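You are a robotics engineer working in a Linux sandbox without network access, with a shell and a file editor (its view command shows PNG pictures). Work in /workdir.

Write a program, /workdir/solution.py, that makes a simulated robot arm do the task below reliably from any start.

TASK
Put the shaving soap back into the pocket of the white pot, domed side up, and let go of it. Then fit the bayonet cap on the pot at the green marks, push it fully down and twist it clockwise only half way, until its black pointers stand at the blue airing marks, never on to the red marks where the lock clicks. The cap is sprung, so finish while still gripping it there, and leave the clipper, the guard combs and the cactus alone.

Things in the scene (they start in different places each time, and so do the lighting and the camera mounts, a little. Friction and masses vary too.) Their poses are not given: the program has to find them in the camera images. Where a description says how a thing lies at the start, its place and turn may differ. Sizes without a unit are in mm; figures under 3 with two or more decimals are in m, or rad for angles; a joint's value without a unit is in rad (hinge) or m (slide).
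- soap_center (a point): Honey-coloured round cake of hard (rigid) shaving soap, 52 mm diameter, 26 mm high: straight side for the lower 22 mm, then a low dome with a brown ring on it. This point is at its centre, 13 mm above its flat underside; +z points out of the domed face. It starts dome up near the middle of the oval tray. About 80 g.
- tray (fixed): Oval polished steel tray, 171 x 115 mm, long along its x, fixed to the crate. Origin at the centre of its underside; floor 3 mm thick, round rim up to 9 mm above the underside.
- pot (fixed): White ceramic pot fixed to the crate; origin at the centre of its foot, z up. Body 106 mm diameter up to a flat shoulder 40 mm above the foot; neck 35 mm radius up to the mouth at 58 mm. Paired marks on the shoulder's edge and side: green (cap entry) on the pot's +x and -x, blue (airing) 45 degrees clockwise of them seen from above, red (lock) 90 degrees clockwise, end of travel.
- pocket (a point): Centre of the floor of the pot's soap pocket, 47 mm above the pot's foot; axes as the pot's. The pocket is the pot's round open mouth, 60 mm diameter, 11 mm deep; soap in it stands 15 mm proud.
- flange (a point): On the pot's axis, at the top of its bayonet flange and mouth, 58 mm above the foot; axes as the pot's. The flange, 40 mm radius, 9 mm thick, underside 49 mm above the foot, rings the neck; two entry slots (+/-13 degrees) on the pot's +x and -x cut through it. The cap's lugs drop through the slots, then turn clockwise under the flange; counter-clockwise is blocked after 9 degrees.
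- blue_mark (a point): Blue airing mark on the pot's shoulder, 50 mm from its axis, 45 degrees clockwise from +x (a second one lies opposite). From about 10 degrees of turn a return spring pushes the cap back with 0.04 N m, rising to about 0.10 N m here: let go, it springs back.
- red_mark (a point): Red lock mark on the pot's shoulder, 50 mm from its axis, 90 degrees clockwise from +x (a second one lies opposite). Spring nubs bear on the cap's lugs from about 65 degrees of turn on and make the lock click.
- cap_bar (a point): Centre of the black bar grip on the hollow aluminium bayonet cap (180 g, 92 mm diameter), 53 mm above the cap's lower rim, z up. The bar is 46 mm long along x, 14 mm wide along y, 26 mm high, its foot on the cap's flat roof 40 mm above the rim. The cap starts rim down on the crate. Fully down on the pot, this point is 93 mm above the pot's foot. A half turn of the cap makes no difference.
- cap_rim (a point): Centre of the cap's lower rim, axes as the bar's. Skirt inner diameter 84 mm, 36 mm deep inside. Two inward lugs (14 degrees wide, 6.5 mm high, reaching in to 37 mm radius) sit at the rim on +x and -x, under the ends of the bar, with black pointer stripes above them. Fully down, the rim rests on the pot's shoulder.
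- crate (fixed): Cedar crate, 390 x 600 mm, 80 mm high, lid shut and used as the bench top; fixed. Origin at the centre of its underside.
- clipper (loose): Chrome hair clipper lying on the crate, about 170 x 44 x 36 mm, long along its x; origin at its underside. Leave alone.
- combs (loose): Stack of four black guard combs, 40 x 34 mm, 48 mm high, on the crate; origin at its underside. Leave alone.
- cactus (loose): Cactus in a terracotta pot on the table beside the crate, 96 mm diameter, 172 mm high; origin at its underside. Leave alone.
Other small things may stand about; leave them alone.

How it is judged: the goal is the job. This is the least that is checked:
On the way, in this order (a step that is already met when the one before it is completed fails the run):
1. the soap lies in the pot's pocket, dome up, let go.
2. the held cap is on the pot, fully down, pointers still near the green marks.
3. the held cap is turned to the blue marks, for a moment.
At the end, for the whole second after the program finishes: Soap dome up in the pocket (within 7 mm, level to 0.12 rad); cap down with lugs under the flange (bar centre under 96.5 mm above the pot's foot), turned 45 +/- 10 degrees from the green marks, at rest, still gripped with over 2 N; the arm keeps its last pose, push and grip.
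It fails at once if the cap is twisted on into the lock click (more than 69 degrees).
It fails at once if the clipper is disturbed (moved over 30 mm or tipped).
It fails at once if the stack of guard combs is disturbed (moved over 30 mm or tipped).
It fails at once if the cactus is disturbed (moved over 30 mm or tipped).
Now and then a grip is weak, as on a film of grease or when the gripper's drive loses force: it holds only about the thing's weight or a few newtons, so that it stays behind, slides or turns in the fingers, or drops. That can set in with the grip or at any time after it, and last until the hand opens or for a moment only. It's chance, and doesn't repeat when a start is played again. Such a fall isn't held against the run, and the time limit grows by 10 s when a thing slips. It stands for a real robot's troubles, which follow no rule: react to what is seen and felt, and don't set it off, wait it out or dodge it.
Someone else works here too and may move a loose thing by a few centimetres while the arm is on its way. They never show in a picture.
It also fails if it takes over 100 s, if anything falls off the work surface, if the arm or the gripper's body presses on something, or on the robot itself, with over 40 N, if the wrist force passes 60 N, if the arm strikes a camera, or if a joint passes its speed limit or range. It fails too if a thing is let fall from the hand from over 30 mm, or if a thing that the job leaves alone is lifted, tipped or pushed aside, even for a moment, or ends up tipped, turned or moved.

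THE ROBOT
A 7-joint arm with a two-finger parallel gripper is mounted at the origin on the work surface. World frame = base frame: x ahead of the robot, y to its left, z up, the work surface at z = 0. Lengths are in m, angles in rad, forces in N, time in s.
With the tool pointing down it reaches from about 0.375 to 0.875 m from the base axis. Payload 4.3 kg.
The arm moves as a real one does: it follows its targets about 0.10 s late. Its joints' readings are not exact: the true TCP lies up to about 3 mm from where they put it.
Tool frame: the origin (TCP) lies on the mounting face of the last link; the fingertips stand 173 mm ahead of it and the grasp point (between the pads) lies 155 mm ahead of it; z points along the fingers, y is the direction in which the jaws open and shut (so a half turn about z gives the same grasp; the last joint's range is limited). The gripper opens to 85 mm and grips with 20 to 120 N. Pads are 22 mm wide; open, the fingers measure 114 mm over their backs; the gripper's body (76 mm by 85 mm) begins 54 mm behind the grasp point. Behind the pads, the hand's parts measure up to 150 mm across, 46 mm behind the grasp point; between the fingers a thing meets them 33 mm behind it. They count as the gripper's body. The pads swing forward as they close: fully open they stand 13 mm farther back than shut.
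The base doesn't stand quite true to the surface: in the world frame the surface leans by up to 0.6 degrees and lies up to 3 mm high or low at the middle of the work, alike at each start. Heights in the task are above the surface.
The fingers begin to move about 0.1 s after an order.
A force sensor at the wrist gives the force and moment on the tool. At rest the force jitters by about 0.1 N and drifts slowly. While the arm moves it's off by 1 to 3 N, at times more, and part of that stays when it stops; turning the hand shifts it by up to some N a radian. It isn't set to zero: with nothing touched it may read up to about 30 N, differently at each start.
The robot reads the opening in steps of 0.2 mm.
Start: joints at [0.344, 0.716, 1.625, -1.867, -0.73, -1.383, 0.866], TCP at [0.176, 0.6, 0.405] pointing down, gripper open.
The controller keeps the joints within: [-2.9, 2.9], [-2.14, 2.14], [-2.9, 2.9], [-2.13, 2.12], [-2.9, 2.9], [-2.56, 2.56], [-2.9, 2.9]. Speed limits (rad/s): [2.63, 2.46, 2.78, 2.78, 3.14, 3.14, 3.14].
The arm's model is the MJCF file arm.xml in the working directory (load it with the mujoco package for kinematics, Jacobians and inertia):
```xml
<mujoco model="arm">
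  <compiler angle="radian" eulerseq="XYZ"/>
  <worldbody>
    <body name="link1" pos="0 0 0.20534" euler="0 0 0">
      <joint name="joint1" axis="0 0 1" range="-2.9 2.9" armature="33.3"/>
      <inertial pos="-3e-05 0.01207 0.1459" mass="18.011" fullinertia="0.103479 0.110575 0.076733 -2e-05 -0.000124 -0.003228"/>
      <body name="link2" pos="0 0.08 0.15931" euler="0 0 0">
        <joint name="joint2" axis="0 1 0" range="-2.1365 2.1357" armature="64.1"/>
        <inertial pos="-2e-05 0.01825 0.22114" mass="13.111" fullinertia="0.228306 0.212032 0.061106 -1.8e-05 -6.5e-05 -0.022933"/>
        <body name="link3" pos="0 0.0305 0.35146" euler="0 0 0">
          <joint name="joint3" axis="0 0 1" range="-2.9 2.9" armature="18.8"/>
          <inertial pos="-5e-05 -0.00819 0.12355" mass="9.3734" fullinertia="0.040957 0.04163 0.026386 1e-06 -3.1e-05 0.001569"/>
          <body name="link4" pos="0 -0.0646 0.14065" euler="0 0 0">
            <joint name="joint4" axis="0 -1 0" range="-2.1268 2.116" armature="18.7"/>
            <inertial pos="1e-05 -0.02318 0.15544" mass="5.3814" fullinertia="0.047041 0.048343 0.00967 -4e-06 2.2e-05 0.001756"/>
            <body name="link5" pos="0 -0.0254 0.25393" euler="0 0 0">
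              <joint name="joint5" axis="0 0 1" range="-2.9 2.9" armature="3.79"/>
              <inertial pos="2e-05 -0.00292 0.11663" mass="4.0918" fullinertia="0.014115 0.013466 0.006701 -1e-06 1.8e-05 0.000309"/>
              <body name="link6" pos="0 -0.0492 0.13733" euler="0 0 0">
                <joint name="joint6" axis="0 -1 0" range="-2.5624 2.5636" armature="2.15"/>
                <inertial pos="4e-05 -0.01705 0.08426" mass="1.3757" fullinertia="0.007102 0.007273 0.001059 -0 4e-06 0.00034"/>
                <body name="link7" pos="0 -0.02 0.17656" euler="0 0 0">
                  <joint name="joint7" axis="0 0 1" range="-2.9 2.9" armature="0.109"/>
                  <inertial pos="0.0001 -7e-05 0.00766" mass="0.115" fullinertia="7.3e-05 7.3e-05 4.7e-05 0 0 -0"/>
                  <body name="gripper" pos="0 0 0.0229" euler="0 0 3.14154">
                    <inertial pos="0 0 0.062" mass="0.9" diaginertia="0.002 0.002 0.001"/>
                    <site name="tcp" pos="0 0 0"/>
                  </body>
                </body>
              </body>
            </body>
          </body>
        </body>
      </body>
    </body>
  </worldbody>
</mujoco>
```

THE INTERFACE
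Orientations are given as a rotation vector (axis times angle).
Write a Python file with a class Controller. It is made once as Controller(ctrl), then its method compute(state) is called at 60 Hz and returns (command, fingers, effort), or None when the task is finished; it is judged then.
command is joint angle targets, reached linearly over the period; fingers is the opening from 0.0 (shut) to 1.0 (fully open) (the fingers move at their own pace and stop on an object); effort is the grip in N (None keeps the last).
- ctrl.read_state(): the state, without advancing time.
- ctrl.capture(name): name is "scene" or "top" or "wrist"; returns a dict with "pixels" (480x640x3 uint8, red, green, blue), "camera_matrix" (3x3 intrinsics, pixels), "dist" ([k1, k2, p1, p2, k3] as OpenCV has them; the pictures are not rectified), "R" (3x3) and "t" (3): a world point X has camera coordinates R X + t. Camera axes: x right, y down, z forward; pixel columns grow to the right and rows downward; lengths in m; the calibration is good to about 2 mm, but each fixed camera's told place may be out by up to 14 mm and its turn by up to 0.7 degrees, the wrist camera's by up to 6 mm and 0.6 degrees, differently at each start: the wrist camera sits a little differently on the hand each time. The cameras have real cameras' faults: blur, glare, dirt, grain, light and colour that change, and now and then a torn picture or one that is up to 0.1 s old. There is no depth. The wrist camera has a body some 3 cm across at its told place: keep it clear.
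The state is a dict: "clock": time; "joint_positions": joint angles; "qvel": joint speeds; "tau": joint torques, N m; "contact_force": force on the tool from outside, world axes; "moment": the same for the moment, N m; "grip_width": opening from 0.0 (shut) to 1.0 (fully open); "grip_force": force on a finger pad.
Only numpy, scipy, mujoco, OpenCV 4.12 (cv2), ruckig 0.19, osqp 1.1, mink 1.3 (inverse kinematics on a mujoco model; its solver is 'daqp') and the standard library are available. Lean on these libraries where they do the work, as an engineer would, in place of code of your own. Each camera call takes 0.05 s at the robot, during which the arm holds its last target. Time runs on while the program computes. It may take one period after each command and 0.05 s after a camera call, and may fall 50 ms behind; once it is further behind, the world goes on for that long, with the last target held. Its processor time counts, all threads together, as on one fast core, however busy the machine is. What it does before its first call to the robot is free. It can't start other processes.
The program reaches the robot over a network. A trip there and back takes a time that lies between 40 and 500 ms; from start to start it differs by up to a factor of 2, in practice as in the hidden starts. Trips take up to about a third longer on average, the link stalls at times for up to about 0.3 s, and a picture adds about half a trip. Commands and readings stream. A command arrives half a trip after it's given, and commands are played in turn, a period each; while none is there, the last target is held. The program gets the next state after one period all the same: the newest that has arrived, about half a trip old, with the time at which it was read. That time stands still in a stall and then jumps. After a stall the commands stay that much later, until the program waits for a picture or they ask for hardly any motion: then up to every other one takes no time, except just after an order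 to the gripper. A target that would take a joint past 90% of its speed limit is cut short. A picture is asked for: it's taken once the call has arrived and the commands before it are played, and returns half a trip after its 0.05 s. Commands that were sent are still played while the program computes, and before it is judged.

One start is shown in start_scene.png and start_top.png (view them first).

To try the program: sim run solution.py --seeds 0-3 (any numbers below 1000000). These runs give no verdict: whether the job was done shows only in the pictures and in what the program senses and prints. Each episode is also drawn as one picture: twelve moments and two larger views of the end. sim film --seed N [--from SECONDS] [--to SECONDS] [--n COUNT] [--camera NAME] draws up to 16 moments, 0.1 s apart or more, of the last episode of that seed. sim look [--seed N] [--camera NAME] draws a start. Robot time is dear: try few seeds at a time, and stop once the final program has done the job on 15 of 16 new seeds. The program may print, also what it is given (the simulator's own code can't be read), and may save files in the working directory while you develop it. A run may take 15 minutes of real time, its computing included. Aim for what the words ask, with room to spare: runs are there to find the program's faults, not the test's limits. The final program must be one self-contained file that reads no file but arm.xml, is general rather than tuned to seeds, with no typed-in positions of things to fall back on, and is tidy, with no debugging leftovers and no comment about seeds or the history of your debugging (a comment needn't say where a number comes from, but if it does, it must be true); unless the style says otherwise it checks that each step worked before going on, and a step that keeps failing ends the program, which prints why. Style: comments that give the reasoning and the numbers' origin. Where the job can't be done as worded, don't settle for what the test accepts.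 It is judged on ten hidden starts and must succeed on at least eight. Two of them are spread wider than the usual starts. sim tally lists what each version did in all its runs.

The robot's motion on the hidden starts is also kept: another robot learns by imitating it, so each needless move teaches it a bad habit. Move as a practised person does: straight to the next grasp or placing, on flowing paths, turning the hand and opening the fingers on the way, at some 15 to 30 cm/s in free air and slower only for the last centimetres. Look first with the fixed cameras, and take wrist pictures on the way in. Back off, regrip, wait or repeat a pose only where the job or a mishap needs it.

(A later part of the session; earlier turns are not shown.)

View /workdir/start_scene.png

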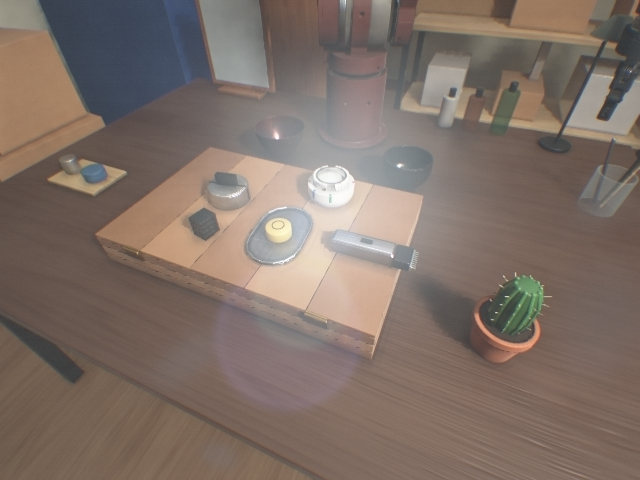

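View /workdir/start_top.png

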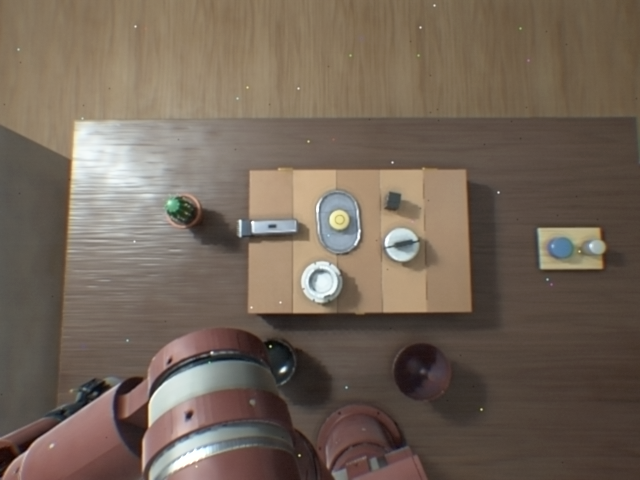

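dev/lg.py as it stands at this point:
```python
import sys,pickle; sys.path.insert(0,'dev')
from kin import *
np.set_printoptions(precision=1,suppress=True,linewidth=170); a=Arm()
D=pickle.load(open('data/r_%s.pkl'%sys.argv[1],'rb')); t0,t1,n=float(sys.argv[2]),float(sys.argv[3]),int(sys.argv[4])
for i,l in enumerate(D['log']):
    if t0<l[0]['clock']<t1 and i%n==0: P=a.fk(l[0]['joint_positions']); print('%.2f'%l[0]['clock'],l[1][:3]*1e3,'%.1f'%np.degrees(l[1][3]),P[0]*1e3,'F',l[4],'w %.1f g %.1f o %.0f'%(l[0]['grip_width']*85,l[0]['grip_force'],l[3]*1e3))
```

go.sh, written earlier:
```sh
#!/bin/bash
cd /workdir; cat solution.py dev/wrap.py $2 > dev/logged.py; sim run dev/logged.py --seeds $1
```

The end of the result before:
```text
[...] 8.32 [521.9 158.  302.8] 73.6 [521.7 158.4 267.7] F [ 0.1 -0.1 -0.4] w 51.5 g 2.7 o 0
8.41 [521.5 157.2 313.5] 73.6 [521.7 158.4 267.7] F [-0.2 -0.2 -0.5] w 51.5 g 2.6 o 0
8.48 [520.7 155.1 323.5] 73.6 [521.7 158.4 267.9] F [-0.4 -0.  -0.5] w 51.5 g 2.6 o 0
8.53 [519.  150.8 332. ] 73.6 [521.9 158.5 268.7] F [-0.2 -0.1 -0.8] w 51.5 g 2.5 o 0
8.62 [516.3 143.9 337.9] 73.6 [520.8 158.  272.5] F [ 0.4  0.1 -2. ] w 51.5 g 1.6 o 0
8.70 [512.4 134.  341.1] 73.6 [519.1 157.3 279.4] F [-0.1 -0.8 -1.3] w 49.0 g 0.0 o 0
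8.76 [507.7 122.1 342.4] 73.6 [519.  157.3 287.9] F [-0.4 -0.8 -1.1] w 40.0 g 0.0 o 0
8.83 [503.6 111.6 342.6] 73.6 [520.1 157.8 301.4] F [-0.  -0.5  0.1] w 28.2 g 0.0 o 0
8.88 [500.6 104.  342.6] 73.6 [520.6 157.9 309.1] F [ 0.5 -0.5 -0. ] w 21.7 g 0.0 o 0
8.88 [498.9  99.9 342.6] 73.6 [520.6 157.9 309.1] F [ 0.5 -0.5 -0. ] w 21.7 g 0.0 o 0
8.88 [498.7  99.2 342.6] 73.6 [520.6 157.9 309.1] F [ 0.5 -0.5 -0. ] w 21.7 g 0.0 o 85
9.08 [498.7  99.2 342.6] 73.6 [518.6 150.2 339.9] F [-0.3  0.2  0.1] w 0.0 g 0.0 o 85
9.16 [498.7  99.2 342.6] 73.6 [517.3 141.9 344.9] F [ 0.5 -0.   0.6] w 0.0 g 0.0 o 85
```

```bash
cd /workdir && sed -n 1100,1240p solution.py; awk 'length>110' solution.py | wc -l; python -m pyflakes solution.py 2>&1 | head; for c in $(grep -oE '\b[A-Z][A-Z_]{2,}\b' solution.py | sort -u); do n=$(grep -cE "\b$c\b" solution.py); [ $n -lt 2 ] && echo $c; done
```

```bash
cd /workdir && python dev/lg.py 208997 24 36 12; sim tally
```

```text

    def lower(self, goal, depth, end_speed=0.):
        """Down to a goal that lies `depth` inside the pot's mouth, lined up before entering."""
        above = goal + [0, 0, depth + 2 * MM, 0, 0]
        # Should it catch, the hand goes on for a lag: no further than the thing can slide in the grip.
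        speed = self.creep_speed() if self.doubtful else min(INSERT[0], 8 * MM / self.lag)
        clear = min(self.target[2] - 6 * MM, above[2] + 6 * MM)
        path = flowing_path(self.target, above, clear, REACH, LINE_UP, MM, speed)
        if self.doubtful:
            yield from self.follow(path, JAM)
            if (yield from self.creep(above[2] - 4 * MM)):
                yield from self.recoil()
                raise Mishap(f"the {self.held.name} catches on the pot's mouth")
            path = self.target + upright_stroke(goal[2] - self.target[2], INSERT, 0., end_speed)
        else:
            rest = upright_stroke(goal[2] - above[2], (speed, *INSERT[1:]), speed, end_speed)
            path = np.vstack([path, above + rest])
        yield from self.follow(path, JAM)
        self.doubtful = False

    def soap_in_pocket(self):
        soap, floor = self.places["soap"], self.on_pot(POCKET)
        # The pocket leaves 4 mm of play, and the soap's side mirrors the pot, which costs some
        # 2 mm of accuracy. Caught on the pocket's wall, the soap would lean by 12 degrees.
        return apart(soap.p, floor) < 6.5 * MM and soap.p[2] < floor[2] + 3.5 * MM and soap.tilt < 6 * DEG

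    def stow_soap(self):
        if not self.held:
            yield from self.sight(SOAP)
            if not ("soap" in self.strayed and self.soap_in_pocket()):
                yield from self.grasp(SOAP)
        if self.held:
            ahead = bearing(self.places["pot"].p)
            yaw = np.clip(self.target[3], ahead - YAW_RANGE, ahead + YAW_RANGE)
            yield from self.carry_to_pot(yaw)
            # Let go 1.5 mm above the floor: heights are good to about 1 mm, and the arm is stiff.
            goal = self.holding_at(self.on_pot(POCKET + 1.5 * MM), yaw)
            # If the soap has slid up in the grip, the fingertips would reach the mouth first.
            tips = hand_pose(goal).apply(box((-PAD_WIDTH / 2, PAD_WIDTH / 2), [0], [tip_reach(SOAP.width)]))
            short = max(0., self.on_pot(MOUTH + 2.5 * MM)[2] - tips[:, 2].min())
            goal[2] += short
            yield from self.lower(goal, max(MM, MOUTH - POCKET - 1.5 * MM - short))
            self.held, self.opening = None, JAW_SPAN
            self.strayed.add("soap")
            yield from self.wait(RELEASE_TIME)
            goal = self.hovering(self.on_pot(0), HOVER["cap"], yaw)
            yield from self.travel(goal, goal[2] - 20 * MM)

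        # With the hand open the whole pot shows: check the soap and take the pot's pose for the cap.
        def read(view):
            soap = locate(view, SOAP, self.on_pot(POCKET), .03, tilt=4 * DEG)
            view.block_thing(SOAP, soap.pose)
            return soap, locate(view, POT, self.on_pot(0), .03)

        _, (soap, pot) = yield from self.look(read)
        self.zero_force()
        if min(soap.support, pot.support) < PASSABLE:
            raise Mishap("it doesn't show in the pot")
        self.settle_place(SOAP, soap.pose)
        self.settle_place(POT, pot.pose)
        if not self.soap_in_pocket():
            raise Mishap("it doesn't lie flat in the pocket")

    def cap_is_down(self, cap):
        """The flange leaves the skirt 2 mm of play, and the lugs have 2.5 mm under it."""
        seat = self.on_pot(SHOULDER)
        return apart(cap.p, seat) < 4 * MM and abs(cap.p[2] - seat[2]) < 3 * MM

    def cap_turn(self, cap):
        """From the green marks; of the half-turn twins, the one around the bayonet's travel."""
        return AIRING_TURN + wrap(cap.yaw - self.places["pot"].yaw - AIRING_TURN, np.pi)

    def look_at_cap(self):
        """The pose of the held cap on the pot, in case it has shifted in the fingers."""
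        hand, (cap,) = yield from self.look(
            lambda view: [locate_held(view, CAP, view.hand @ self.grip, hanging=False)])
        if cap.support > PASSABLE:
            self.update_grip(hand.inverse() @ cap.pose)
        return hand @ self.grip

    def twist_to(self, turn):
        """Bring the held cap to this turn from the green marks.

        Only joint 7 moves: the big joints stick and slip, which makes the push jump.
        """
        start, change = self.target[3], turn - self.cap_turn(hand_pose(self.target) @ self.grip)
        for share in progress(TURN_ARM * abs(change), TWIST):
            self.target[3] = start + share * change
            yield

    def fit_cap(self):
        down = False
        if not self.held:
            yield from self.sight(CAP)
            down = self.cap_is_down(self.places["cap"])     # its lugs may be under the flange
            yield from self.grasp(CAP)
        if not down:
            pot = self.places["pot"]
            entry = min(yaws_in_range(pot.yaw, pot.p, AIRING_TURN), key=lambda y: abs(y - self.target[3]))
            yield from self.carry_to_pot(entry)
            entry -= self.cap_turn(hand_pose(self.target) @ self.grip)
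            goal = self.holding_at(self.on_pot(SHOULDER + CREEP_GAP), entry)
            yield from self.lower(goal, MOUTH - SHOULDER - CREEP_GAP, self.creep_speed())

        # Push it down. If nothing is felt 3 mm past the shoulder, the cap is sliding in the grip.
        if not (yield from self.creep(self.target[2] - CREEP_GAP - 3 * MM)):
            raise self.lose_hold("slides in the fingers instead of taking the push")
        if not self.cap_is_down(self.tcp @ self.grip):
            yield from self.recoil()
            raise Mishap("the cap stops short of the shoulder")
        self.target[2] = self.tcp.p[2]      # take back what was sent after the touch
        if not self.firm:
            raise self.lose_hold("is down, but gripped too weakly to be twisted")
        # Twisting about the hand's axis moves the cap by 0.77 of its offset; it has 2 mm of play.
        if np.hypot(*self.grip.p[:2]) > 1.8 * MM or self.grip.tilt > TILTED:
            raise self.lose_hold("is down, but sits too far off the hand's axis to be twisted")
        # The firmer grip also swings the pads forward, which adds some 7 N to the push.
        self.effort = TWIST_GRIP
        yield from self.wait(.2)

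        for _ in range(2):
            yield from self.twist_to(AIRING_TURN)
            cap = yield from self.look_at_cap()
            firm = self.firm and abs(self.width - BAR_WIDTH) < 2.5 * MM
            if not (firm and self.cap_is_down(cap)):
                break
            if abs(self.cap_turn(cap) - AIRING_TURN) < 3 * DEG:
                print(f"Done: the cap is held {-self.cap_turn(cap) / DEG:.1f} degrees from the green marks.")
                return
        # Ease the spring before letting go, rather than have the cap snap back.
        yield from self.twist_to(0.)
        raise self.lose_hold("isn't held firmly down at the blue marks")
0
BORDER_REPLICATE
INTER_LINEAR
INTER_NEAREST
TCP
```

```text
24.07 [ 447.3 -133.8  392.8] -14.1 [ 443.3 -184.3  343.7] F [ 0.5  0.2 -1.5] w 13.3 g 21.0 o 0
24.29 [449.4 -81.6 392.8] -14.8 [ 444.8 -179.5  381.2] F [-0.2 -0.3 -1. ] w 13.3 g 21.0 o 0
24.48 [451.4 -34.6 392.8] -15.5 [ 448.8 -154.4  395.5] F [ 0.3 -0.2 -1. ] w 13.3 g 21.0 o 0
24.65 [452.4 -10.6 392.8] -15.9 [ 450.7 -114.4  396. ] F [ 0.2 -0.2 -1.6] w 13.3 g 21.0 o 0
24.89 [452.6  -6.7 392.8] -15.9 [452.2 -49.6 395. ] F [ 0.9 -0.1 -1. ] w 13.3 g 21.0 o 0
25.07 [452.6  -6.7 392.8] -15.9 [453.8 -15.1 395.1] F [-0.1  0.8 -1.1] w 13.3 g 21.0 o 0
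25.87 [452.7  -6.5 391.8] -16.1 [452.7  -6.5 393.6] F [-0.1 -0.2  0.1] w 13.3 g 21.0 o 0
26.07 [452.7  -6.5 384.5] -16.1 [452.4  -6.6 392.8] F [-0.1 -0.1  0.2] w 13.3 g 21.0 o 0
26.27 [452.7  -6.5 372.3] -16.1 [452.4  -6.6 392.5] F [ 0.1 -0.1  0.3] w 13.3 g 21.0 o 0
26.47 [452.7  -6.5 362.8] -16.1 [452.9  -6.6 388.4] F [0.  0.3 0.5] w 13.3 g 21.0 o 0
26.64 [452.7  -6.5 358.7] -16.1 [452.5  -6.4 377.9] F [-0.3 -0.3  0.3] w 13.3 g 21.0 o 0
26.86 [452.7  -6.5 355.2] -16.1 [452.3  -6.8 364.6] F [-0.3  0.  -0.1] w 13.3 g 21.0 o 0
27.07 [452.7  -6.5 351.8] -16.1 [452.6  -6.8 359.4] F [-0.   0.5 -0. ] w 13.3 g 21.0 o 0
27.25 [452.7  -6.5 348.3] -16.1 [452.9  -6.7 357.3] F [0.  0.1 0.1] w 13.3 g 21.0 o 0
27.47 [452.7  -6.5 344.8] -16.1 [452.6  -6.7 353.5] F [-0.   0.2 -0.1] w 13.3 g 21.0 o 0
27.67 [452.7  -6.5 341.8] -16.1 [452.7  -6.6 349.9] F [-0.1  0.3  0.4] w 13.3 g 21.0 o 0
27.87 [452.7  -6.5 341. ] -16.1 [452.7  -6.9 346.6] F [-0.2 -0.1  4.2] w 13.3 g 21.6 o 0
28.06 [452.7  -6.5 340.8] -16.1 [452.7  -6.9 343.4] F [-0.3 -0.8  4.2] w 13.3 g 24.1 o 0
28.27 [452.7  -6.5 340.5] -16.1 [452.6  -6.8 340.9] F [0.3 0.1 4.3] w 13.3 g 26.2 o 0
28.47 [452.7  -6.5 340.3] -16.1 [452.6  -6.8 340.8] F [-0.6  0.3  4.2] w 13.3 g 26.2 o 0
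28.67 [452.7  -6.5 340.1] -16.1 [452.8  -6.8 340.8] F [-0.4  0.4  2. ] w 13.3 g 25.9 o 0
28.87 [452.7  -6.5 339.9] -16.1 [452.7  -6.8 340.7] F [0.5 0.8 4.6] w 13.3 g 26.3 o 0
29.07 [452.7  -6.5 339.7] -16.1 [452.6  -6.6 340.1] F [-0.1 -0.7  4.5] w 13.3 g 26.9 o 0
29.27 [452.7  -6.5 339.5] -16.1 [452.6  -6.5 339.9] F [ 0.2 -0.7  4.4] w 13.3 g 24.9 o 0
29.47 [452.7  -6.5 339.2] -16.1 [452.8  -6.4 339.8] F [-0.6 -0.3  4. ] w 13.3 g 24.9 o 0
29.66 [452.7  -6.5 339. ] -16.1 [452.9  -6.4 339.6] F [-1.  -0.3  4.4] w 13.3 g 24.9 o 0
29.87 [452.7  -6.5 338.8] -16.1 [452.6  -6.5 339.2] F [0.6 0.2 4.1] w 13.6 g 24.9 o 0
30.07 [452.7  -6.5 338.6] -16.1 [452.6  -6.5 339. ] F [0.7 0.8 4.1] w 13.6 g 24.9 o 0
30.26 [452.7  -6.5 338.4] -16.1 [452.7  -6.5 338.9] F [-0.8 -0.2  4.5] w 13.6 g 24.9 o 0
30.44 [452.7  -6.5 338.2] -16.1 [452.8  -6.5 338.7] F [-0.7 -0.7  4.7] w 13.6 g 24.9 o 0
30.67 [452.7  -6.5 338. ] -16.1 [452.9  -6.5 338.6] F [-0.6 -0.3  4.4] w 13.6 g 24.9 o 0
30.84 [452.7  -6.5 337.7] -16.1 [452.6  -6.5 338.2] F [1.  0.1 4.3] w 13.6 g 24.9 o 0
31.05 [452.7  -6.5 337.5] -16.1 [452.6  -6.5 338. ] F [0.5 0.3 4.5] w 13.6 g 24.9 o 0
31.27 [452.7  -6.5 337.3] -16.1 [452.7  -6.4 337.8] F [-0.6 -0.5  4.3] w 13.6 g 24.9 o 0
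31.47 [452.7  -6.5 337.1] -16.1 [452.8  -6.4 337.6] F [-0.8 -0.3  4.3] w 13.6 g 24.9 o 0
31.68 [452.7  -6.5 336.9] -16.1 [452.8  -6.4 337.4] F [0.6 0.5 4.2] w 13.6 g 24.9 o 0
31.87 [452.7  -6.5 336.7] -16.1 [452.6  -6.5 337.1] F [0.5 0.4 4.6] w 13.6 g 24.9 o 0
32.04 [452.7  -6.5 336.4] -16.1 [452.6  -6.5 336.9] F [0.2 0.5 4.4] w 13.6 g 24.9 o 0
32.25 [452.7  -6.5 336.3] -16.1 [452.8  -6.5 336.8] F [-0.5 -0.5  4.4] w 13.6 g 24.9 o 0
32.47 [452.7  -6.5 336.3] -16.1 [452.9  -6.5 336.6] F [-0.4 -0.2  4.2] w 13.6 g 24.9 o 0
32.67 [452.7  -6.5 336.7] -16.1 [452.8  -6.4 336.3] F [ 1.  -2.7 13.3] w 13.6 g 26.4 o 0
32.85 [452.8  -6.5 339.4] -16.1 [452.8  -6.4 336.3] F [ 0.7 -2.6 13.2] w 13.6 g 24.9 o 0
33.07 [452.8  -6.5 339.4] -16.1 [452.8  -6.4 336.3] F [ 0.9 -2.6 13.3] w 13.6 g 24.9 o 0
33.24 [452.8  -6.5 339.4] -16.1 [452.7  -6.4 336.4] F [-0.1 -1.1  4.9] w 13.6 g 21.4 o 0
33.45 [452.8  -6.5 339.4] -16.1 [451.7  -6.4 337. ] F [-0.2 -0.4  0.1] w 13.6 g 19.6 o 0
33.64 [452.8  -6.5 343.4] -16.1 [451.5  -6.6 338.2] F [ 0.3 -0.   0.1] w 13.6 g 19.6 o 0
33.84 [452.8  -6.5 364.2] -16.1 [451.4  -6.6 338.5] F [-0.2 -0.1 -0.1] w 13.6 g 19.5 o 0
34.06 [452.7  -6.5 386.6] -16.0 [452.5  -6.3 339.7] F [ 0.   0.1 -0.4] w 13.6 g 19.5 o 0
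34.27 [452.7  -6.5 392.4] -16.0 [452.7  -6.7 350. ] F [-0.2 -0.  -0.5] w 13.6 g 19.5 o 0
34.43 [452.7  -6.5 392.4] -16.0 [452.1  -7.1 367.7] F [-1.2  0.2 -0.4] w 13.6 g 19.5 o 0
35.23 [452.3  -6.3 391.6] -16.2 [453.5  -6.  392.6] F [0.  0.1 0.1] w 13.6 g 19.5 o 0
35.45 [452.   -6.1 384.9] -16.3 [453.3  -6.  392.6] F [-0.2  0.2 -0. ] w 13.6 g 19.5 o 0
35.64 [452.   -6.1 372.1] -16.3 [453.3  -6.  392.6] F [-0.3 -0.1  0.2] w 13.6 g 19.5 o 0
35.85 [452.   -6.1 360. ] -16.3 [451.9  -6.4 390.3] F [-0.7 -0.1  0.5] w 13.6 g 19.5 o 0
version 1, dev/probe0.py: 1 runs, on seeds 0; peak wrist force 0 N, highest fall 0 mm, largest shift of a thing to be left alone 0 mm
version 2, dev/probe1.py: 2 runs, on seeds 10-11; peak wrist force 4 N, highest fall 0 mm, largest shift of a thing to be left alone 0 mm
version 3, dev/probe2.py: 1 runs, on seeds 12; peak wrist force 35 N, highest fall 0 mm, largest shift of a thing to be left alone 0 mm
version 4, dev/logged.py: 3 runs, on seeds 13-15; peak wrist force 30 N, highest fall 0 mm, largest shift of a thing to be left alone 0 mm
version 5, dev/logged.py: 4 runs, on seeds 14,16-18; peak wrist force 28 N, highest fall 0 mm, largest shift of a thing to be left alone 0 mm
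version 6, dev/logged.py: 2 runs, on seeds 15,18; peak wrist force 51 N, highest fall 1 mm, largest shift of a thing to be left alone 0 mm
version 7, dev/logged.py: 3 runs, on seeds 14,16,18; peak wrist force 38 N, highest fall 62 mm, largest shift of a thing to be left alone 0 mm
version 8, dev/probe3.py: 1 runs, on seeds 21; peak wrist force 0 N, highest fall 0 mm, largest shift of a thing to be left alone 0 mm
version 9, dev/logged.py: 4 runs, on seeds 29,40,54,56; peak wrist force 35 N, highest fall 0 mm, largest shift of a thing to be left alone 0 mm
version 10, dev/logged.py: 1 runs, on seeds 29; peak wrist force 17 N, highest fall 0 mm, largest shift of a thing to be left alone 0 mm
The program as it stands hasn't run.
```

```bash
cd /workdir && md5sum solution.py && sim run solution.py --seeds 100-103
```

```text
62a99893c4cb003e2897da8fd913f689  solution.py
seed 100: ran (27.51 s, 0.11 s of it while the program computed)
  peaks (forces smoothed over 0.04 s; joint_speed as a share of its limit): {'wrist_N': 18.44, 'joint_speed': 0.44}
  printed:
    Done: the cap is held 44.9 degrees from the green marks.
seed 101: ran (27.87 s, 0.1 s of it while the program computed)
  peaks (forces smoothed over 0.04 s; joint_speed as a share of its limit): {'wrist_N': 19.3, 'joint_speed': 0.44}
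  printed:
    Done: the cap is held 44.4 degrees from the green marks.
seed 102: ran (25.66 s, 0.1 s of it while the program computed)
  peaks (forces smoothed over 0.04 s; joint_speed as a share of its limit): {'wrist_N': 25.68, 'joint_speed': 0.44}; upsets: ['cap was moved 26 mm at 3.3 s']
  printed:
    Done: the cap is held 44.9 degrees from the green marks.
seed 103: ran (35.55 s, 0.23 s of it while the program computed)
  peaks (forces smoothed over 0.04 s; joint_speed as a share of its limit): {'wrist_N': 47.31, 'joint_speed': 0.44}; upsets: ['cap was moved 18 mm at 3.6 s']
  printed:
    24.9 s, fitting the cap: the cap stops short of the shoulder.
    Done: the cap is held 45.0 degrees from the green marks.
seed 100 drawn, picture: /workdir/pics/film_26_100.png
seed 101 drawn, picture: /workdir/pics/film_26_101.png
seed 102 drawn, picture: /workdir/pics/film_26_102.png
seed 103 drawn, picture: /workdir/pics/film_26_103.png
4 run
```

View /workdir/pics/film_26_103.png

View /workdir/pics/film_26_100.png

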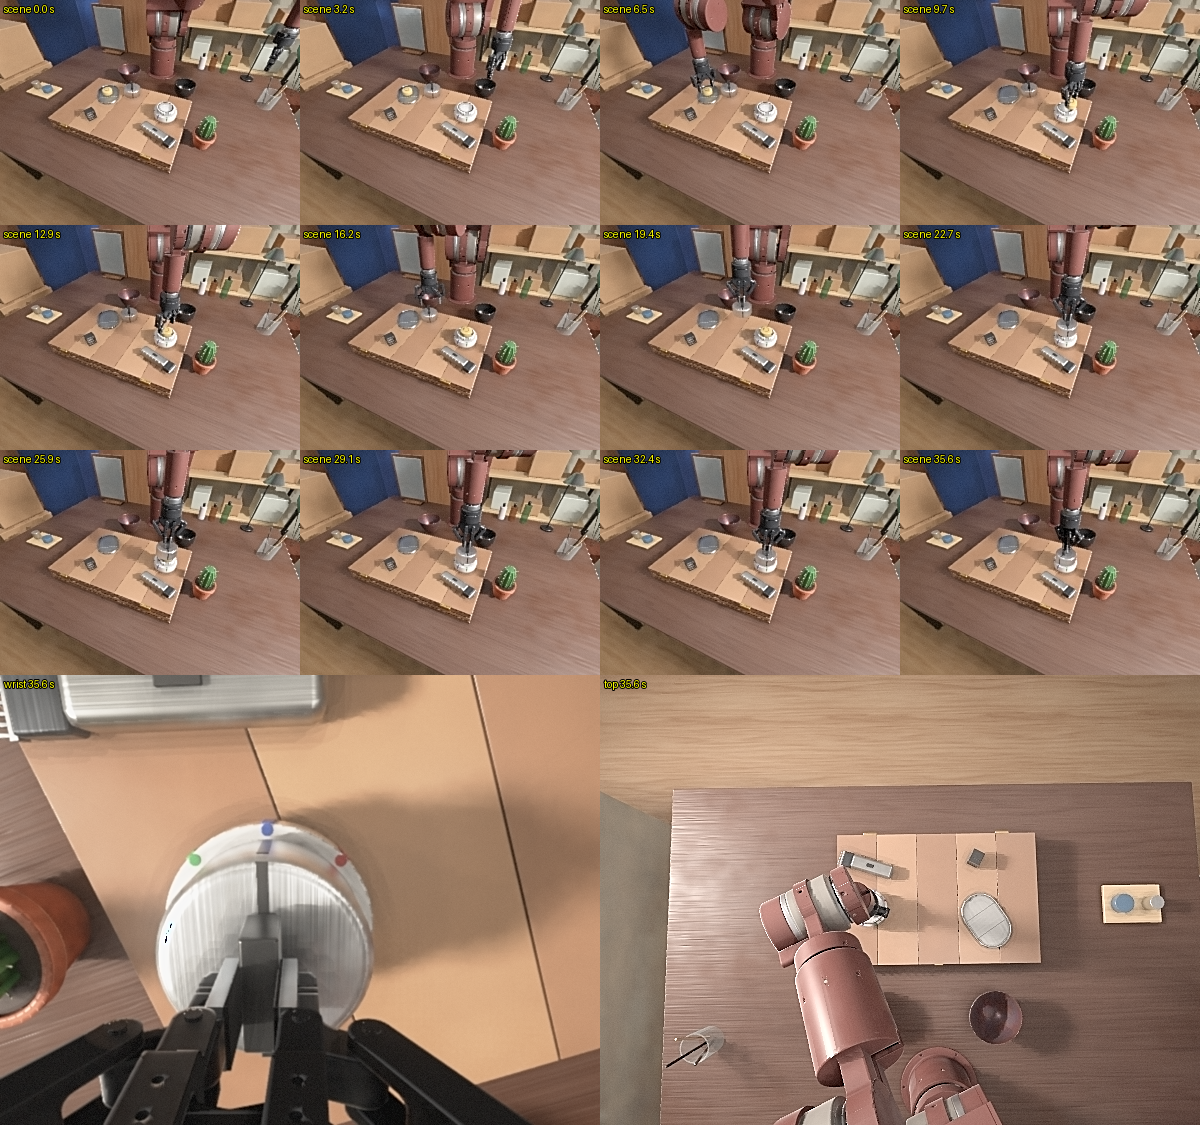

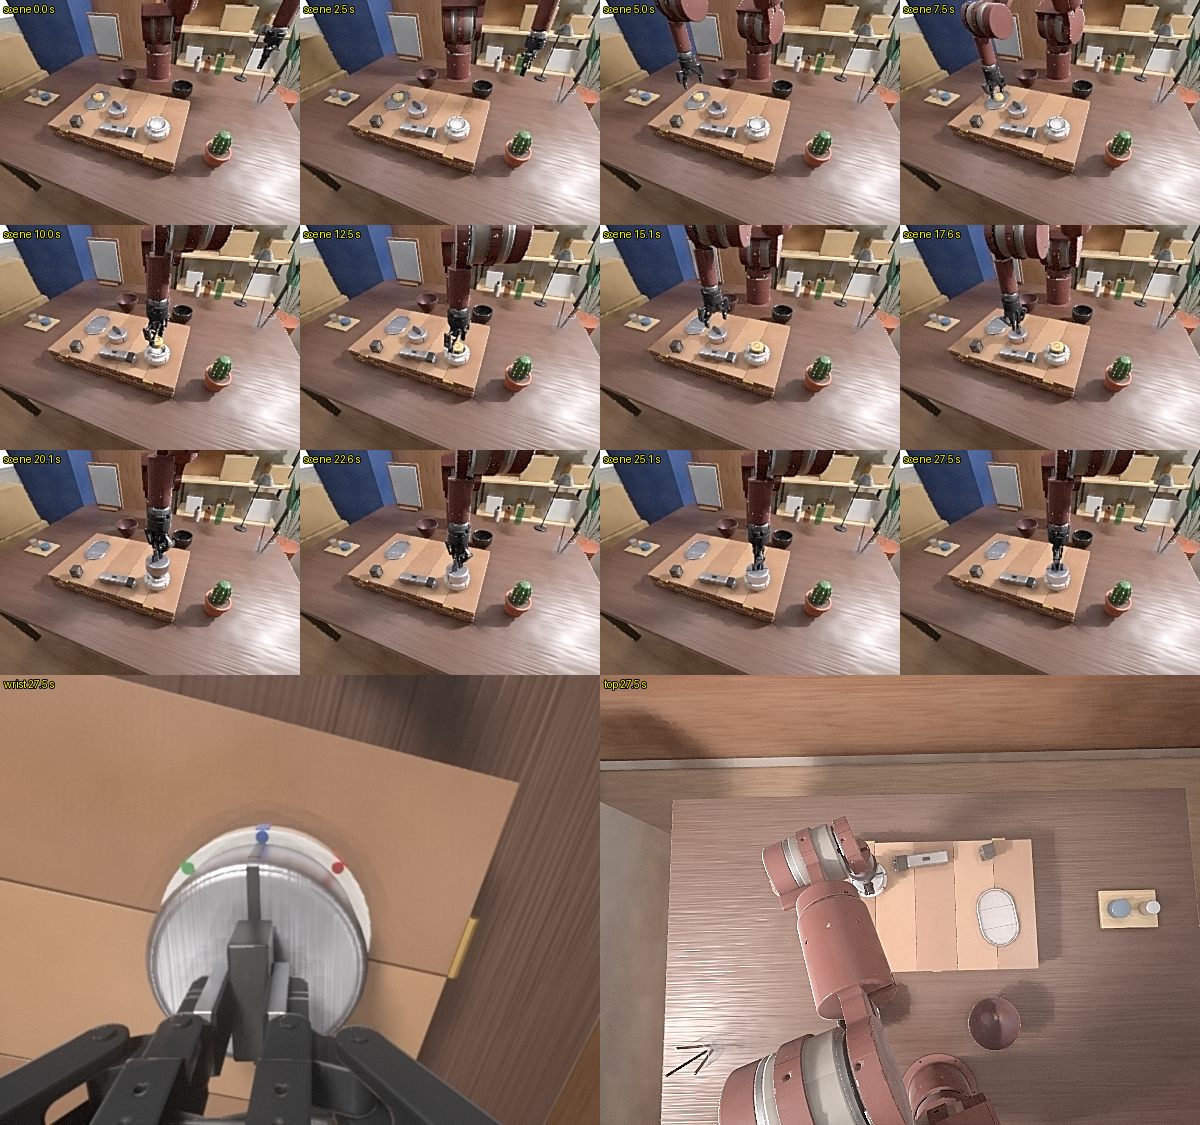

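```bash
cd /workdir && sim film --seed 103 --from 21 --to 27 --n 16 --camera wrist; dev/go.sh 103
```

```text
picture: /workdir/pics/part_0_103.png
seed 103: ran (26.94 s, 0.1 s of it while the program computed)
  peaks (forces smoothed over 0.04 s; joint_speed as a share of its limit): {'wrist_N': 18.12, 'joint_speed': 0.44}; upsets: ['cap was moved 18 mm at 3.6 s']
  printed:
      1.1 lag 0.52 {'soap': array([ 497.5, -122.5]), 'cap': array([445. ,  -2.5]), 'pot': array([542.5, 222.5])} capyaw 34
    id 199089
      5.4 look x1 | [ 493.3 -149.5   86.7] y-0.0 t0.0 s0.94
     10.2 look x1 | [542.1 222.6 161.5] y73.6 t0.0 s0.88 | [538.  201.3  83.1] y24.2 t0.0 s0.85
            vs expected [ 0.5  0.  -0.1] pitch 0.0 grip 21.0 N 50.6 mm F [-0.6 -0.  -0.9] dpot [ -4.5 -21.2   3.1]
     11.7 entry servo err [ 0.5 -0.5]
     13.6 look x1 | [536.9 198.8 126.7] y-0.0 t0.0 s0.85 | [538.1 200.9  82.8] y24.3 t0.0 s0.88
     15.9 look x1 | [439.9 -40.   87.3] y32.5 t0.0 s0.83
     20.5 look x1 | [536.7 201.4 169.6] y23.4 t0.0 s0.82 | [537.9 201.3  82.8] y24.0 t0.0 s1.00
            vs expected [-0.6  0.8 -2.2] pitch -0.0 grip 22.0 N 13.3 mm F [-0.  -0.5 -1.5] dpot [-0.3  0.3  0. ]
     22.0 entry servo err [ 0.3 -0.2]
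     22.9 creep True foot-seat 1.9 [2.9 1.2 6.1] r 0.57
     25.5 look x1 | [537.2 201.8 123.9] y-20.8 t0.0 s0.85
            vs expected [-1.1 -0.1 -0.8] pitch -0.0 grip 30.8 N 13.1 mm F [ 0.7  2.9 17.7] dpot [-0.7  0.5 41. ]
    Done: the cap is held 44.8 degrees from the green marks.
    mount [-1.9  3.7  0.4 -1.3  3.6  0.  -1.3  3.6 -0.3 -1.5  3.6  0.1]
seed 103 drawn, picture: /workdir/pics/film_27_103.png
1 run
```

View /workdir/pics/part_0_103.png

```bash
cd /workdir && python dev/lg.py 199089 16.5 26 6
```

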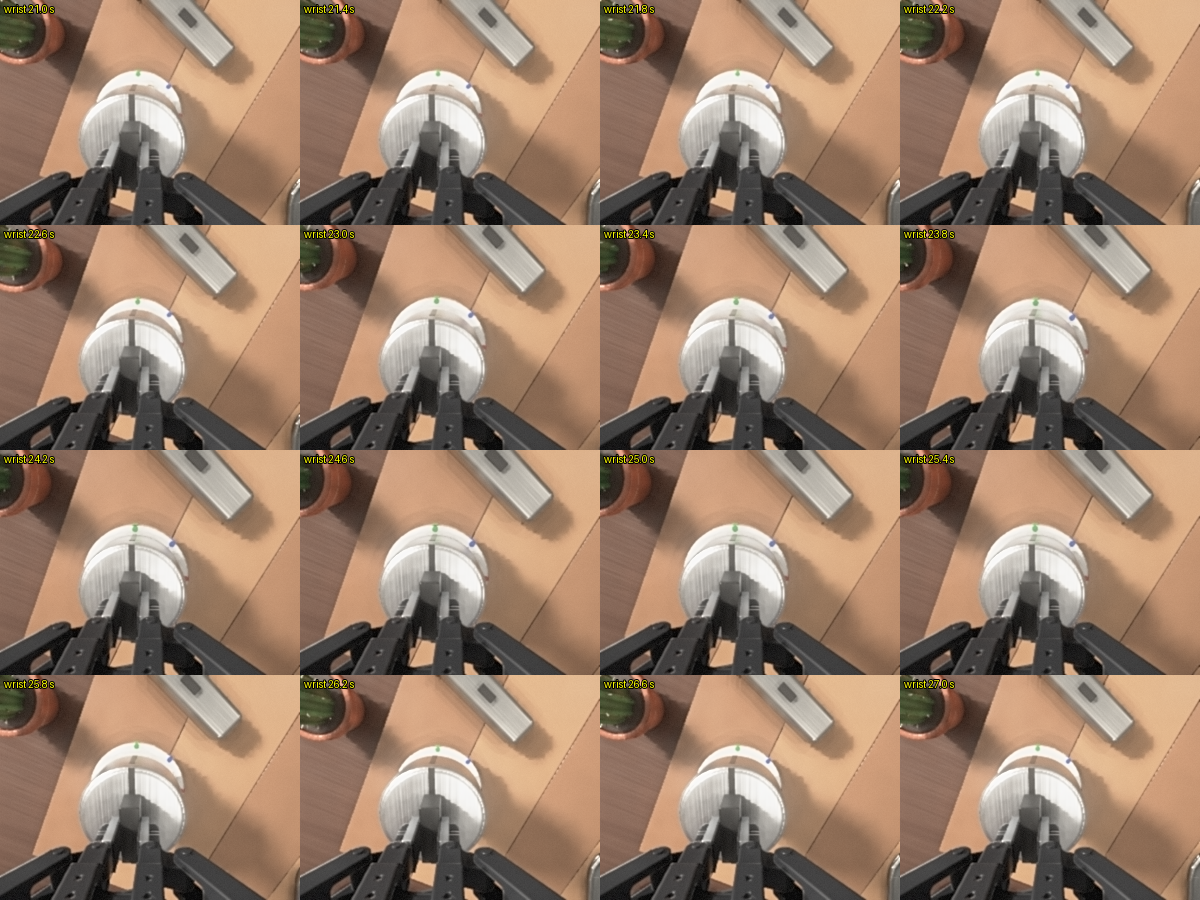

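```text
16.52 [439.9 -40.  324.2] 32.5 [439.9 -27.2 335.5] F [ 0.1  0.5 -0.1] w 55.1 g 0.0 o 34
16.62 [439.9 -40.  317.8] 32.5 [439.3 -33.9 335.7] F [ 0.2  0.6 -0.4] w 38.6 g 0.0 o 34
16.73 [439.9 -40.  313. ] 32.5 [438.5 -40.4 335.9] F [-0.1 -0.3 -0.5] w 33.9 g 0.0 o 34
16.83 [439.9 -40.  310.7] 32.5 [438.7 -42.7 335.5] F [-0.3 -0.3  0.4] w 33.9 g 0.0 o 34
16.91 [439.9 -40.  310.2] 32.5 [440.8 -42.8 333.3] F [-0.4  0.   0.2] w 33.9 g 0.0 o 34
17.03 [439.9 -40.  310.2] 32.5 [442.6 -42.1 324.5] F [0.5 0.  0.1] w 33.9 g 0.0 o 0
17.13 [439.9 -40.  310.2] 32.5 [440.5 -41.2 315.6] F [-0.2  0.4 -0.7] w 33.9 g 0.0 o 0
17.22 [439.9 -40.  310.2] 32.5 [439.3 -41.1 310.7] F [-0.1  0.1 -0.3] w 33.9 g 0.0 o 0
17.33 [439.9 -40.  310.2] 32.5 [439.3 -41.  309. ] F [ 0.2 -0.2 -0.1] w 33.9 g 0.0 o 0
17.43 [439.9 -40.  310.2] 32.5 [439.4 -40.8 308.9] F [ 0.3  0.  -0.1] w 30.5 g 0.0 o 0
17.52 [439.9 -40.  310.2] 32.5 [439.4 -40.4 309.1] F [ 0.1  0.3 -0. ] w 16.9 g 0.0 o 0
17.60 [439.9 -40.  310.2] 32.5 [439.5 -40.2 309.5] F [-0.  -0.1 -1.2] w 13.3 g 22.0 o 0
17.74 [439.9 -40.  310.7] 32.5 [439.6 -40.1 310. ] F [-0.   0.2 -1.5] w 13.3 g 22.0 o 0
17.82 [439.9 -40.  314.2] 32.5 [439.7 -40.1 310.2] F [ 0.1  0.2 -1.3] w 13.3 g 22.0 o 0
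17.93 [439.9 -40.  323.5] 32.5 [439.7 -40.1 310.2] F [-0.1  0.2 -1.2] w 13.3 g 22.0 o 0
18.03 [439.9 -40.  338.2] 32.5 [439.7 -40.1 310.2] F [ 0.   0.3 -1.5] w 13.3 g 22.0 o 0
18.12 [440.  -39.8 355.4] 32.5 [439.7 -40.1 310.2] F [-0.1  0.  -1.5] w 13.3 g 22.0 o 0
18.15 [440.8 -37.6 372.1] 32.4 [439.7 -40.1 310.3] F [-0.   0.1 -1.6] w 13.3 g 22.0 o 0
18.15 [443.4 -31.2 385.2] 32.2 [439.7 -40.1 310.3] F [-0.   0.1 -1.6] w 13.3 g 22.0 o 0
18.43 [448.6 -18.7 392.3] 31.8 [436.8 -39.5 325. ] F [-0.7  0.4 -0.8] w 13.3 g 22.0 o 0
18.53 [456.2   0.1 394.5] 31.1 [440.2 -39.6 333.6] F [ 0.9 -0.3 -0.1] w 13.3 g 22.0 o 0
18.63 [465.7  23.4 394.6] 30.3 [440.7 -39.5 334.5] F [ 0.7  0.2 -2. ] w 13.3 g 22.0 o 0
18.72 [476.2  49.  394.6] 29.5 [438.4 -39.7 338.7] F [-0.5  0.3 -2.7] w 13.3 g 21.9 o 0
18.83 [486.7  74.9 394.6] 28.6 [438.2 -39.6 357.7] F [-0.3 -0.4 -1.8] w 13.3 g 21.9 o 0
18.91 [497.3 100.9 394.6] 27.7 [440.2 -37.8 372.3] F [ 0.2 -0.8 -0.5] w 13.3 g 22.0 o 0
19.01 [507.9 126.7 394.6] 26.8 [443.7 -31.2 387.6] F [-0.3 -0.2 -0.7] w 13.3 g 22.0 o 0
19.13 [517.9 151.3 394.6] 26.0 [450.9 -14.  395.7] F [ 0.4 -1.3 -0.7] w 13.3 g 22.0 o 0
19.24 [526.5 172.3 394.6] 25.2 [459.7   9.1 396.6] F [-0.1 -0.3 -1.1] w 13.3 g 22.0 o 0
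19.31 [532.7 187.6 394.6] 24.7 [465.9  25.9 396.6] F [-0.2  1.1 -1.8] w 13.3 g 22.0 o 0
19.43 [536.3 196.5 394.6] 24.4 [477.9  56.9 396.4] F [-0.9 -0.1 -1. ] w 13.3 g 22.0 o 0
19.50 [537.8 200.2 394.6] 24.3 [486.   76.4 396.4] F [-1.   0.2 -0.2] w 13.3 g 22.0 o 0
19.61 [538.1 200.9 394.6] 24.3 [497.7 104.  396.3] F [-0.7 -0.2 -0.9] w 13.3 g 22.0 o 0
19.73 [538.1 200.9 394.6] 24.3 [510.8 136.6 396. ] F [ 0.2  0.7 -1.6] w 13.3 g 22.0 o 0
19.82 [538.1 200.9 394.6] 24.3 [519.8 158.9 395.8] F [ 0.2  0.3 -1.5] w 13.3 g 22.0 o 0
20.57 [538.2 200.9 394.6] 24.3 [537.6 200.8 394.8] F [ 0.2  0.1 -0.1] w 13.3 g 22.0 o 0
20.68 [538.3 201.  393.9] 24.4 [537.6 200.8 394.8] F [-0.3  0.   0.1] w 13.3 g 22.0 o 0
20.77 [538.3 201.  391.5] 24.4 [537.9 201.  395.1] F [0.3 0.2 0.1] w 13.3 g 22.0 o 0
20.86 [538.3 201.  387.3] 24.4 [538.1 201.1 395.3] F [ 0.2  0.4 -0.2] w 13.3 g 22.0 o 0
20.98 [538.3 201.  381.9] 24.4 [538.2 201.1 395.1] F [0.2 0.  0.2] w 13.3 g 22.0 o 0
21.07 [538.3 201.  376.5] 24.4 [538.2 201.1 394.6] F [-0.3  0.4 -0.1] w 13.3 g 22.0 o 0
21.14 [538.3 201.  371.9] 24.4 [538.2 201.1 393.9] F [0.  0.3 0.1] w 13.3 g 22.0 o 0
21.27 [538.3 201.  368.9] 24.4 [539.4 201.7 391.5] F [-0.   0.6  0.4] w 13.3 g 22.0 o 0
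21.38 [538.3 201.  366.9] 24.4 [540.5 202.2 385.7] F [0.4 0.1 0.2] w 13.3 g 22.0 o 0
21.48 [538.3 201.  365.4] 24.4 [539.2 201.6 378.9] F [-0.1 -0.1 -0.1] w 13.3 g 22.0 o 0
21.57 [538.3 201.  363.5] 24.4 [538.1 201.  373. ] F [-0.1  0.3 -0.1] w 13.3 g 22.0 o 0
21.68 [538.3 201.  361.7] 24.4 [538.1 201.  368.8] F [-0.   0.3 -0.2] w 13.3 g 22.0 o 0
21.77 [538.3 201.  359.9] 24.4 [538.5 200.9 367.4] F [-0.1  0.3 -0.2] w 13.3 g 22.0 o 0
21.88 [538.3 201.  358.1] 24.4 [538.7 200.8 366.4] F [-0.4  0.6 -0. ] w 13.3 g 22.0 o 0
21.97 [538.3 201.  356.3] 24.4 [538.6 200.8 365.1] F [-0.   0.5  0.1] w 13.3 g 22.0 o 0
22.05 [538.3 201.  354.5] 24.4 [538.5 200.7 363.5] F [-0.   0.7 -0.1] w 13.3 g 22.0 o 0
22.18 [538.3 201.  352.7] 24.4 [538.3 200.9 361. ] F [-0.4  0.3  0.1] w 13.3 g 22.0 o 0
22.27 [538.3 201.  350.9] 24.4 [538.3 201.1 359.1] F [-0.4  0.5  0.2] w 13.3 g 22.0 o 0
22.38 [538.3 201.  349.5] 24.4 [538.3 201.1 357.1] F [-0.2  0.6  0.2] w 13.3 g 22.0 o 0
22.47 [538.3 201.  348.8] 24.4 [538.2 201.1 355.5] F [-0.4  0.4  0.3] w 13.3 g 22.0 o 0
22.57 [538.3 201.  348.6] 24.4 [538.2 201.1 353.6] F [0.4 0.5 0.1] w 13.3 g 22.0 o 0
22.67 [538.3 201.  348.4] 24.4 [538.2 201.1 351.9] F [-0.4  0.7  0.2] w 13.3 g 22.0 o 0
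22.77 [538.3 201.  348.2] 24.4 [538.2 201.1 350.1] F [-0.1  0.5 -0.2] w 13.3 g 22.0 o 0
22.87 [538.3 201.  348.1] 24.4 [538.2 201.1 348.9] F [0.2 0.6 1.8] w 13.3 g 22.2 o 0
22.97 [538.3 201.  348.8] 24.4 [538.3 201.1 348.7] F [-2.2  1.7 16. ] w 13.3 g 23.9 o 0
23.08 [538.3 201.  348.8] 24.4 [538.3 201.1 348.7] F [-2.2  2.2 15.7] w 13.3 g 23.9 o 0
23.16 [538.3 201.  348.8] 24.3 [538.3 201.1 348.7] F [-2.2  1.9 15.6] w 13.3 g 23.9 o 0
23.26 [538.3 201.  348.8] 23.8 [538.3 201.1 348.7] F [-2.7  1.9 19.6] w 13.1 g 31.0 o 0
23.38 [538.3 201.  348.8] 22.5 [538.3 201.1 348.7] F [-2.8  1.8 19.2] w 13.1 g 31.0 o 0
23.48 [538.3 201.  348.8] 20.0 [538.3 201.1 348.7] F [-2.7  1.9 19.1] w 13.1 g 31.0 o 0
23.56 [538.3 201.  348.8] 16.4 [538.3 201.1 348.7] F [-2.5  1.7 19.3] w 13.1 g 31.0 o 0
23.68 [538.3 201.  348.8] 12.2 [538.3 201.1 348.7] F [-2.7  1.9 19.2] w 13.1 g 31.0 o 0
23.77 [538.3 201.  348.8] 7.6 [538.3 201.1 348.7] F [ 0.1  1.  17.8] w 13.1 g 30.8 o 0
23.88 [538.3 201.  348.8] 3.0 [538.3 201.1 348.7] F [-0.4  0.1 17.8] w 13.1 g 30.8 o 0
23.98 [538.3 201.  348.8] -1.6 [538.3 201.1 348.7] F [-0.2  0.5 17.8] w 13.1 g 30.8 o 0
24.08 [538.3 201.  348.8] -6.1 [538.3 201.1 348.7] F [ 0.4  2.  18.2] w 13.1 g 30.8 o 0
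24.16 [538.3 201.  348.8] -10.6 [538.3 201.1 348.7] F [ 0.1  1.5 18.4] w 13.1 g 30.8 o 0
24.27 [538.3 201.  348.8] -14.6 [538.3 201.1 348.7] F [-0.6  1.6 17.5] w 13.1 g 30.8 o 0
24.37 [538.3 201.  348.8] -17.6 [538.3 201.1 348.7] F [-0.2  2.1 18.1] w 13.1 g 30.8 o 0
24.48 [538.3 201.  348.8] -19.5 [538.3 201.1 348.7] F [-0.5  2.1 17.9] w 13.1 g 30.8 o 0
24.57 [538.3 201.  348.8] -20.4 [538.3 201.1 348.7] F [-0.4  2.3 17.4] w 13.1 g 30.8 o 0
24.68 [538.3 201.  348.8] -20.6 [538.3 201.1 348.7] F [ 0.4  3.  17.9] w 13.1 g 30.8 o 0
24.78 [538.3 201.  348.8] -20.6 [538.3 201.1 348.7] F [-0.1  2.9 17.9] w 13.1 g 30.8 o 0
24.88 [538.3 201.  348.8] -20.6 [538.3 201.1 348.7] F [ 0.6  3.  17.8] w 13.1 g 30.8 o 0
```

```bash
cd /workdir && ls -lt data/r_*.pkl | head -30; cat > dev/t13.py <<'E'
import sys,glob,pickle,os; sys.path.insert(0,'dev'); sys.path.insert(0,'.')
import numpy as np, solution as S
np.set_printoptions(precision=1,suppress=True,linewidth=170); arm=S.Arm()
for f in sorted(glob.glob('data/r_*.pkl'),key=os.path.getmtime):
    D=pickle.load(open(f,'rb')); sh=[s for s in D['shots'] if s['cam']=='wrist']; log=D['log']
    print(f,[(s['held'],round(s['state']['clock'],1)) for s in sh])
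E
python dev/t13.py
```

```text
-rw-r--r-- 1 agent agent  8186230 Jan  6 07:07 data/r_199089.pkl
-rw-r--r-- 1 agent agent 12795307 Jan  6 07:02 data/r_208997.pkl
-rw-r--r-- 1 agent agent  8240849 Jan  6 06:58 data/r_232080.pkl
-rw-r--r-- 1 agent agent  8191310 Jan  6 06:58 data/r_192918.pkl
-rw-r--r-- 1 agent agent  8170990 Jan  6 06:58 data/r_237913.pkl
-rw-r--r-- 1 agent agent 12375212 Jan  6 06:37 data/r_234055.pkl
-rw-r--r-- 1 agent agent 10400255 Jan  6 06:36 data/r_203925.pkl
-rw-r--r-- 1 agent agent 13682939 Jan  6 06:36 data/r_227027.pkl
-rw-r--r-- 1 agent agent 10460258 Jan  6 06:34 data/r_212044.pkl
-rw-r--r-- 1 agent agent  8220520 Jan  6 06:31 data/r_198037.pkl
-rw-r--r-- 1 agent agent  8331663 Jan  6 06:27 data/r_263067.pkl
data/r_263067.pkl [(None, 0.9), (None, 5.0), ('soap', 9.0), (None, 12.1), (None, 14.6), ('cap', 22.5), ('cap', 28.9)]
data/r_198037.pkl [(None, 0.9), (None, 5.2), ('soap', 9.4), (None, 12.5), (None, 14.4), ('cap', 18.8), ('cap', 25.7)]
data/r_212044.pkl [(None, 0.8), (None, 5.0), ('soap', 9.3), ('soap', 12.8), (None, 18.3), (None, 20.1), ('cap', 24.1), ('cap', 27.7), ('cap', 34.5)]
data/r_227027.pkl [(None, 0.9), (None, 5.3), ('soap', 9.3), ('soap', 9.9), ('soap', 10.5), (None, 12.0), (None, 12.7), (None, 14.8), ('cap', 19.1), ('cap', 19.7), ('cap', 20.3), (None, 21.8), ('cap', 27.5)]
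data/r_203925.pkl [(None, 1.0), (None, 4.8), (None, 9.6), ('soap', 14.3), (None, 17.5), (None, 20.5), (None, 25.3), ('cap', 30.7), ('cap', 36.1)]
data/r_234055.pkl [(None, 0.9), (None, 5.1), (None, 10.3), ('soap', 14.4), (None, 17.5), (None, 20.3), (None, 26.6), ('cap', 30.7), ('cap', 31.4), (None, 36.3), ('cap', 40.5)]
data/r_237913.pkl [(None, 0.6), (None, 4.3), ('soap', 8.6), (None, 11.3), (None, 14.2), ('cap', 18.2), ('cap', 23.4)]
data/r_192918.pkl [(None, 1.1), (None, 4.5), ('soap', 9.3), (None, 12.6), (None, 14.7), ('cap', 18.9), ('cap', 25.8)]
data/r_232080.pkl [(None, 1.1), (None, 5.1), ('soap', 9.3), (None, 12.6), (None, 15.6), ('cap', 20.6), ('cap', 27.2)]
data/r_208997.pkl [(None, 1.1), (None, 4.6), (None, 11.0), ('soap', 15.5), (None, 18.8), (None, 21.4), ('cap', 25.7), ('cap', 35.1), ('cap', 44.3), (None, 47.9), ('cap', 52.2)]
data/r_199089.pkl [(None, 1.1), (None, 5.4), ('soap', 10.2), (None, 13.6), (None, 15.9), ('cap', 20.5), ('cap', 25.5)]
```

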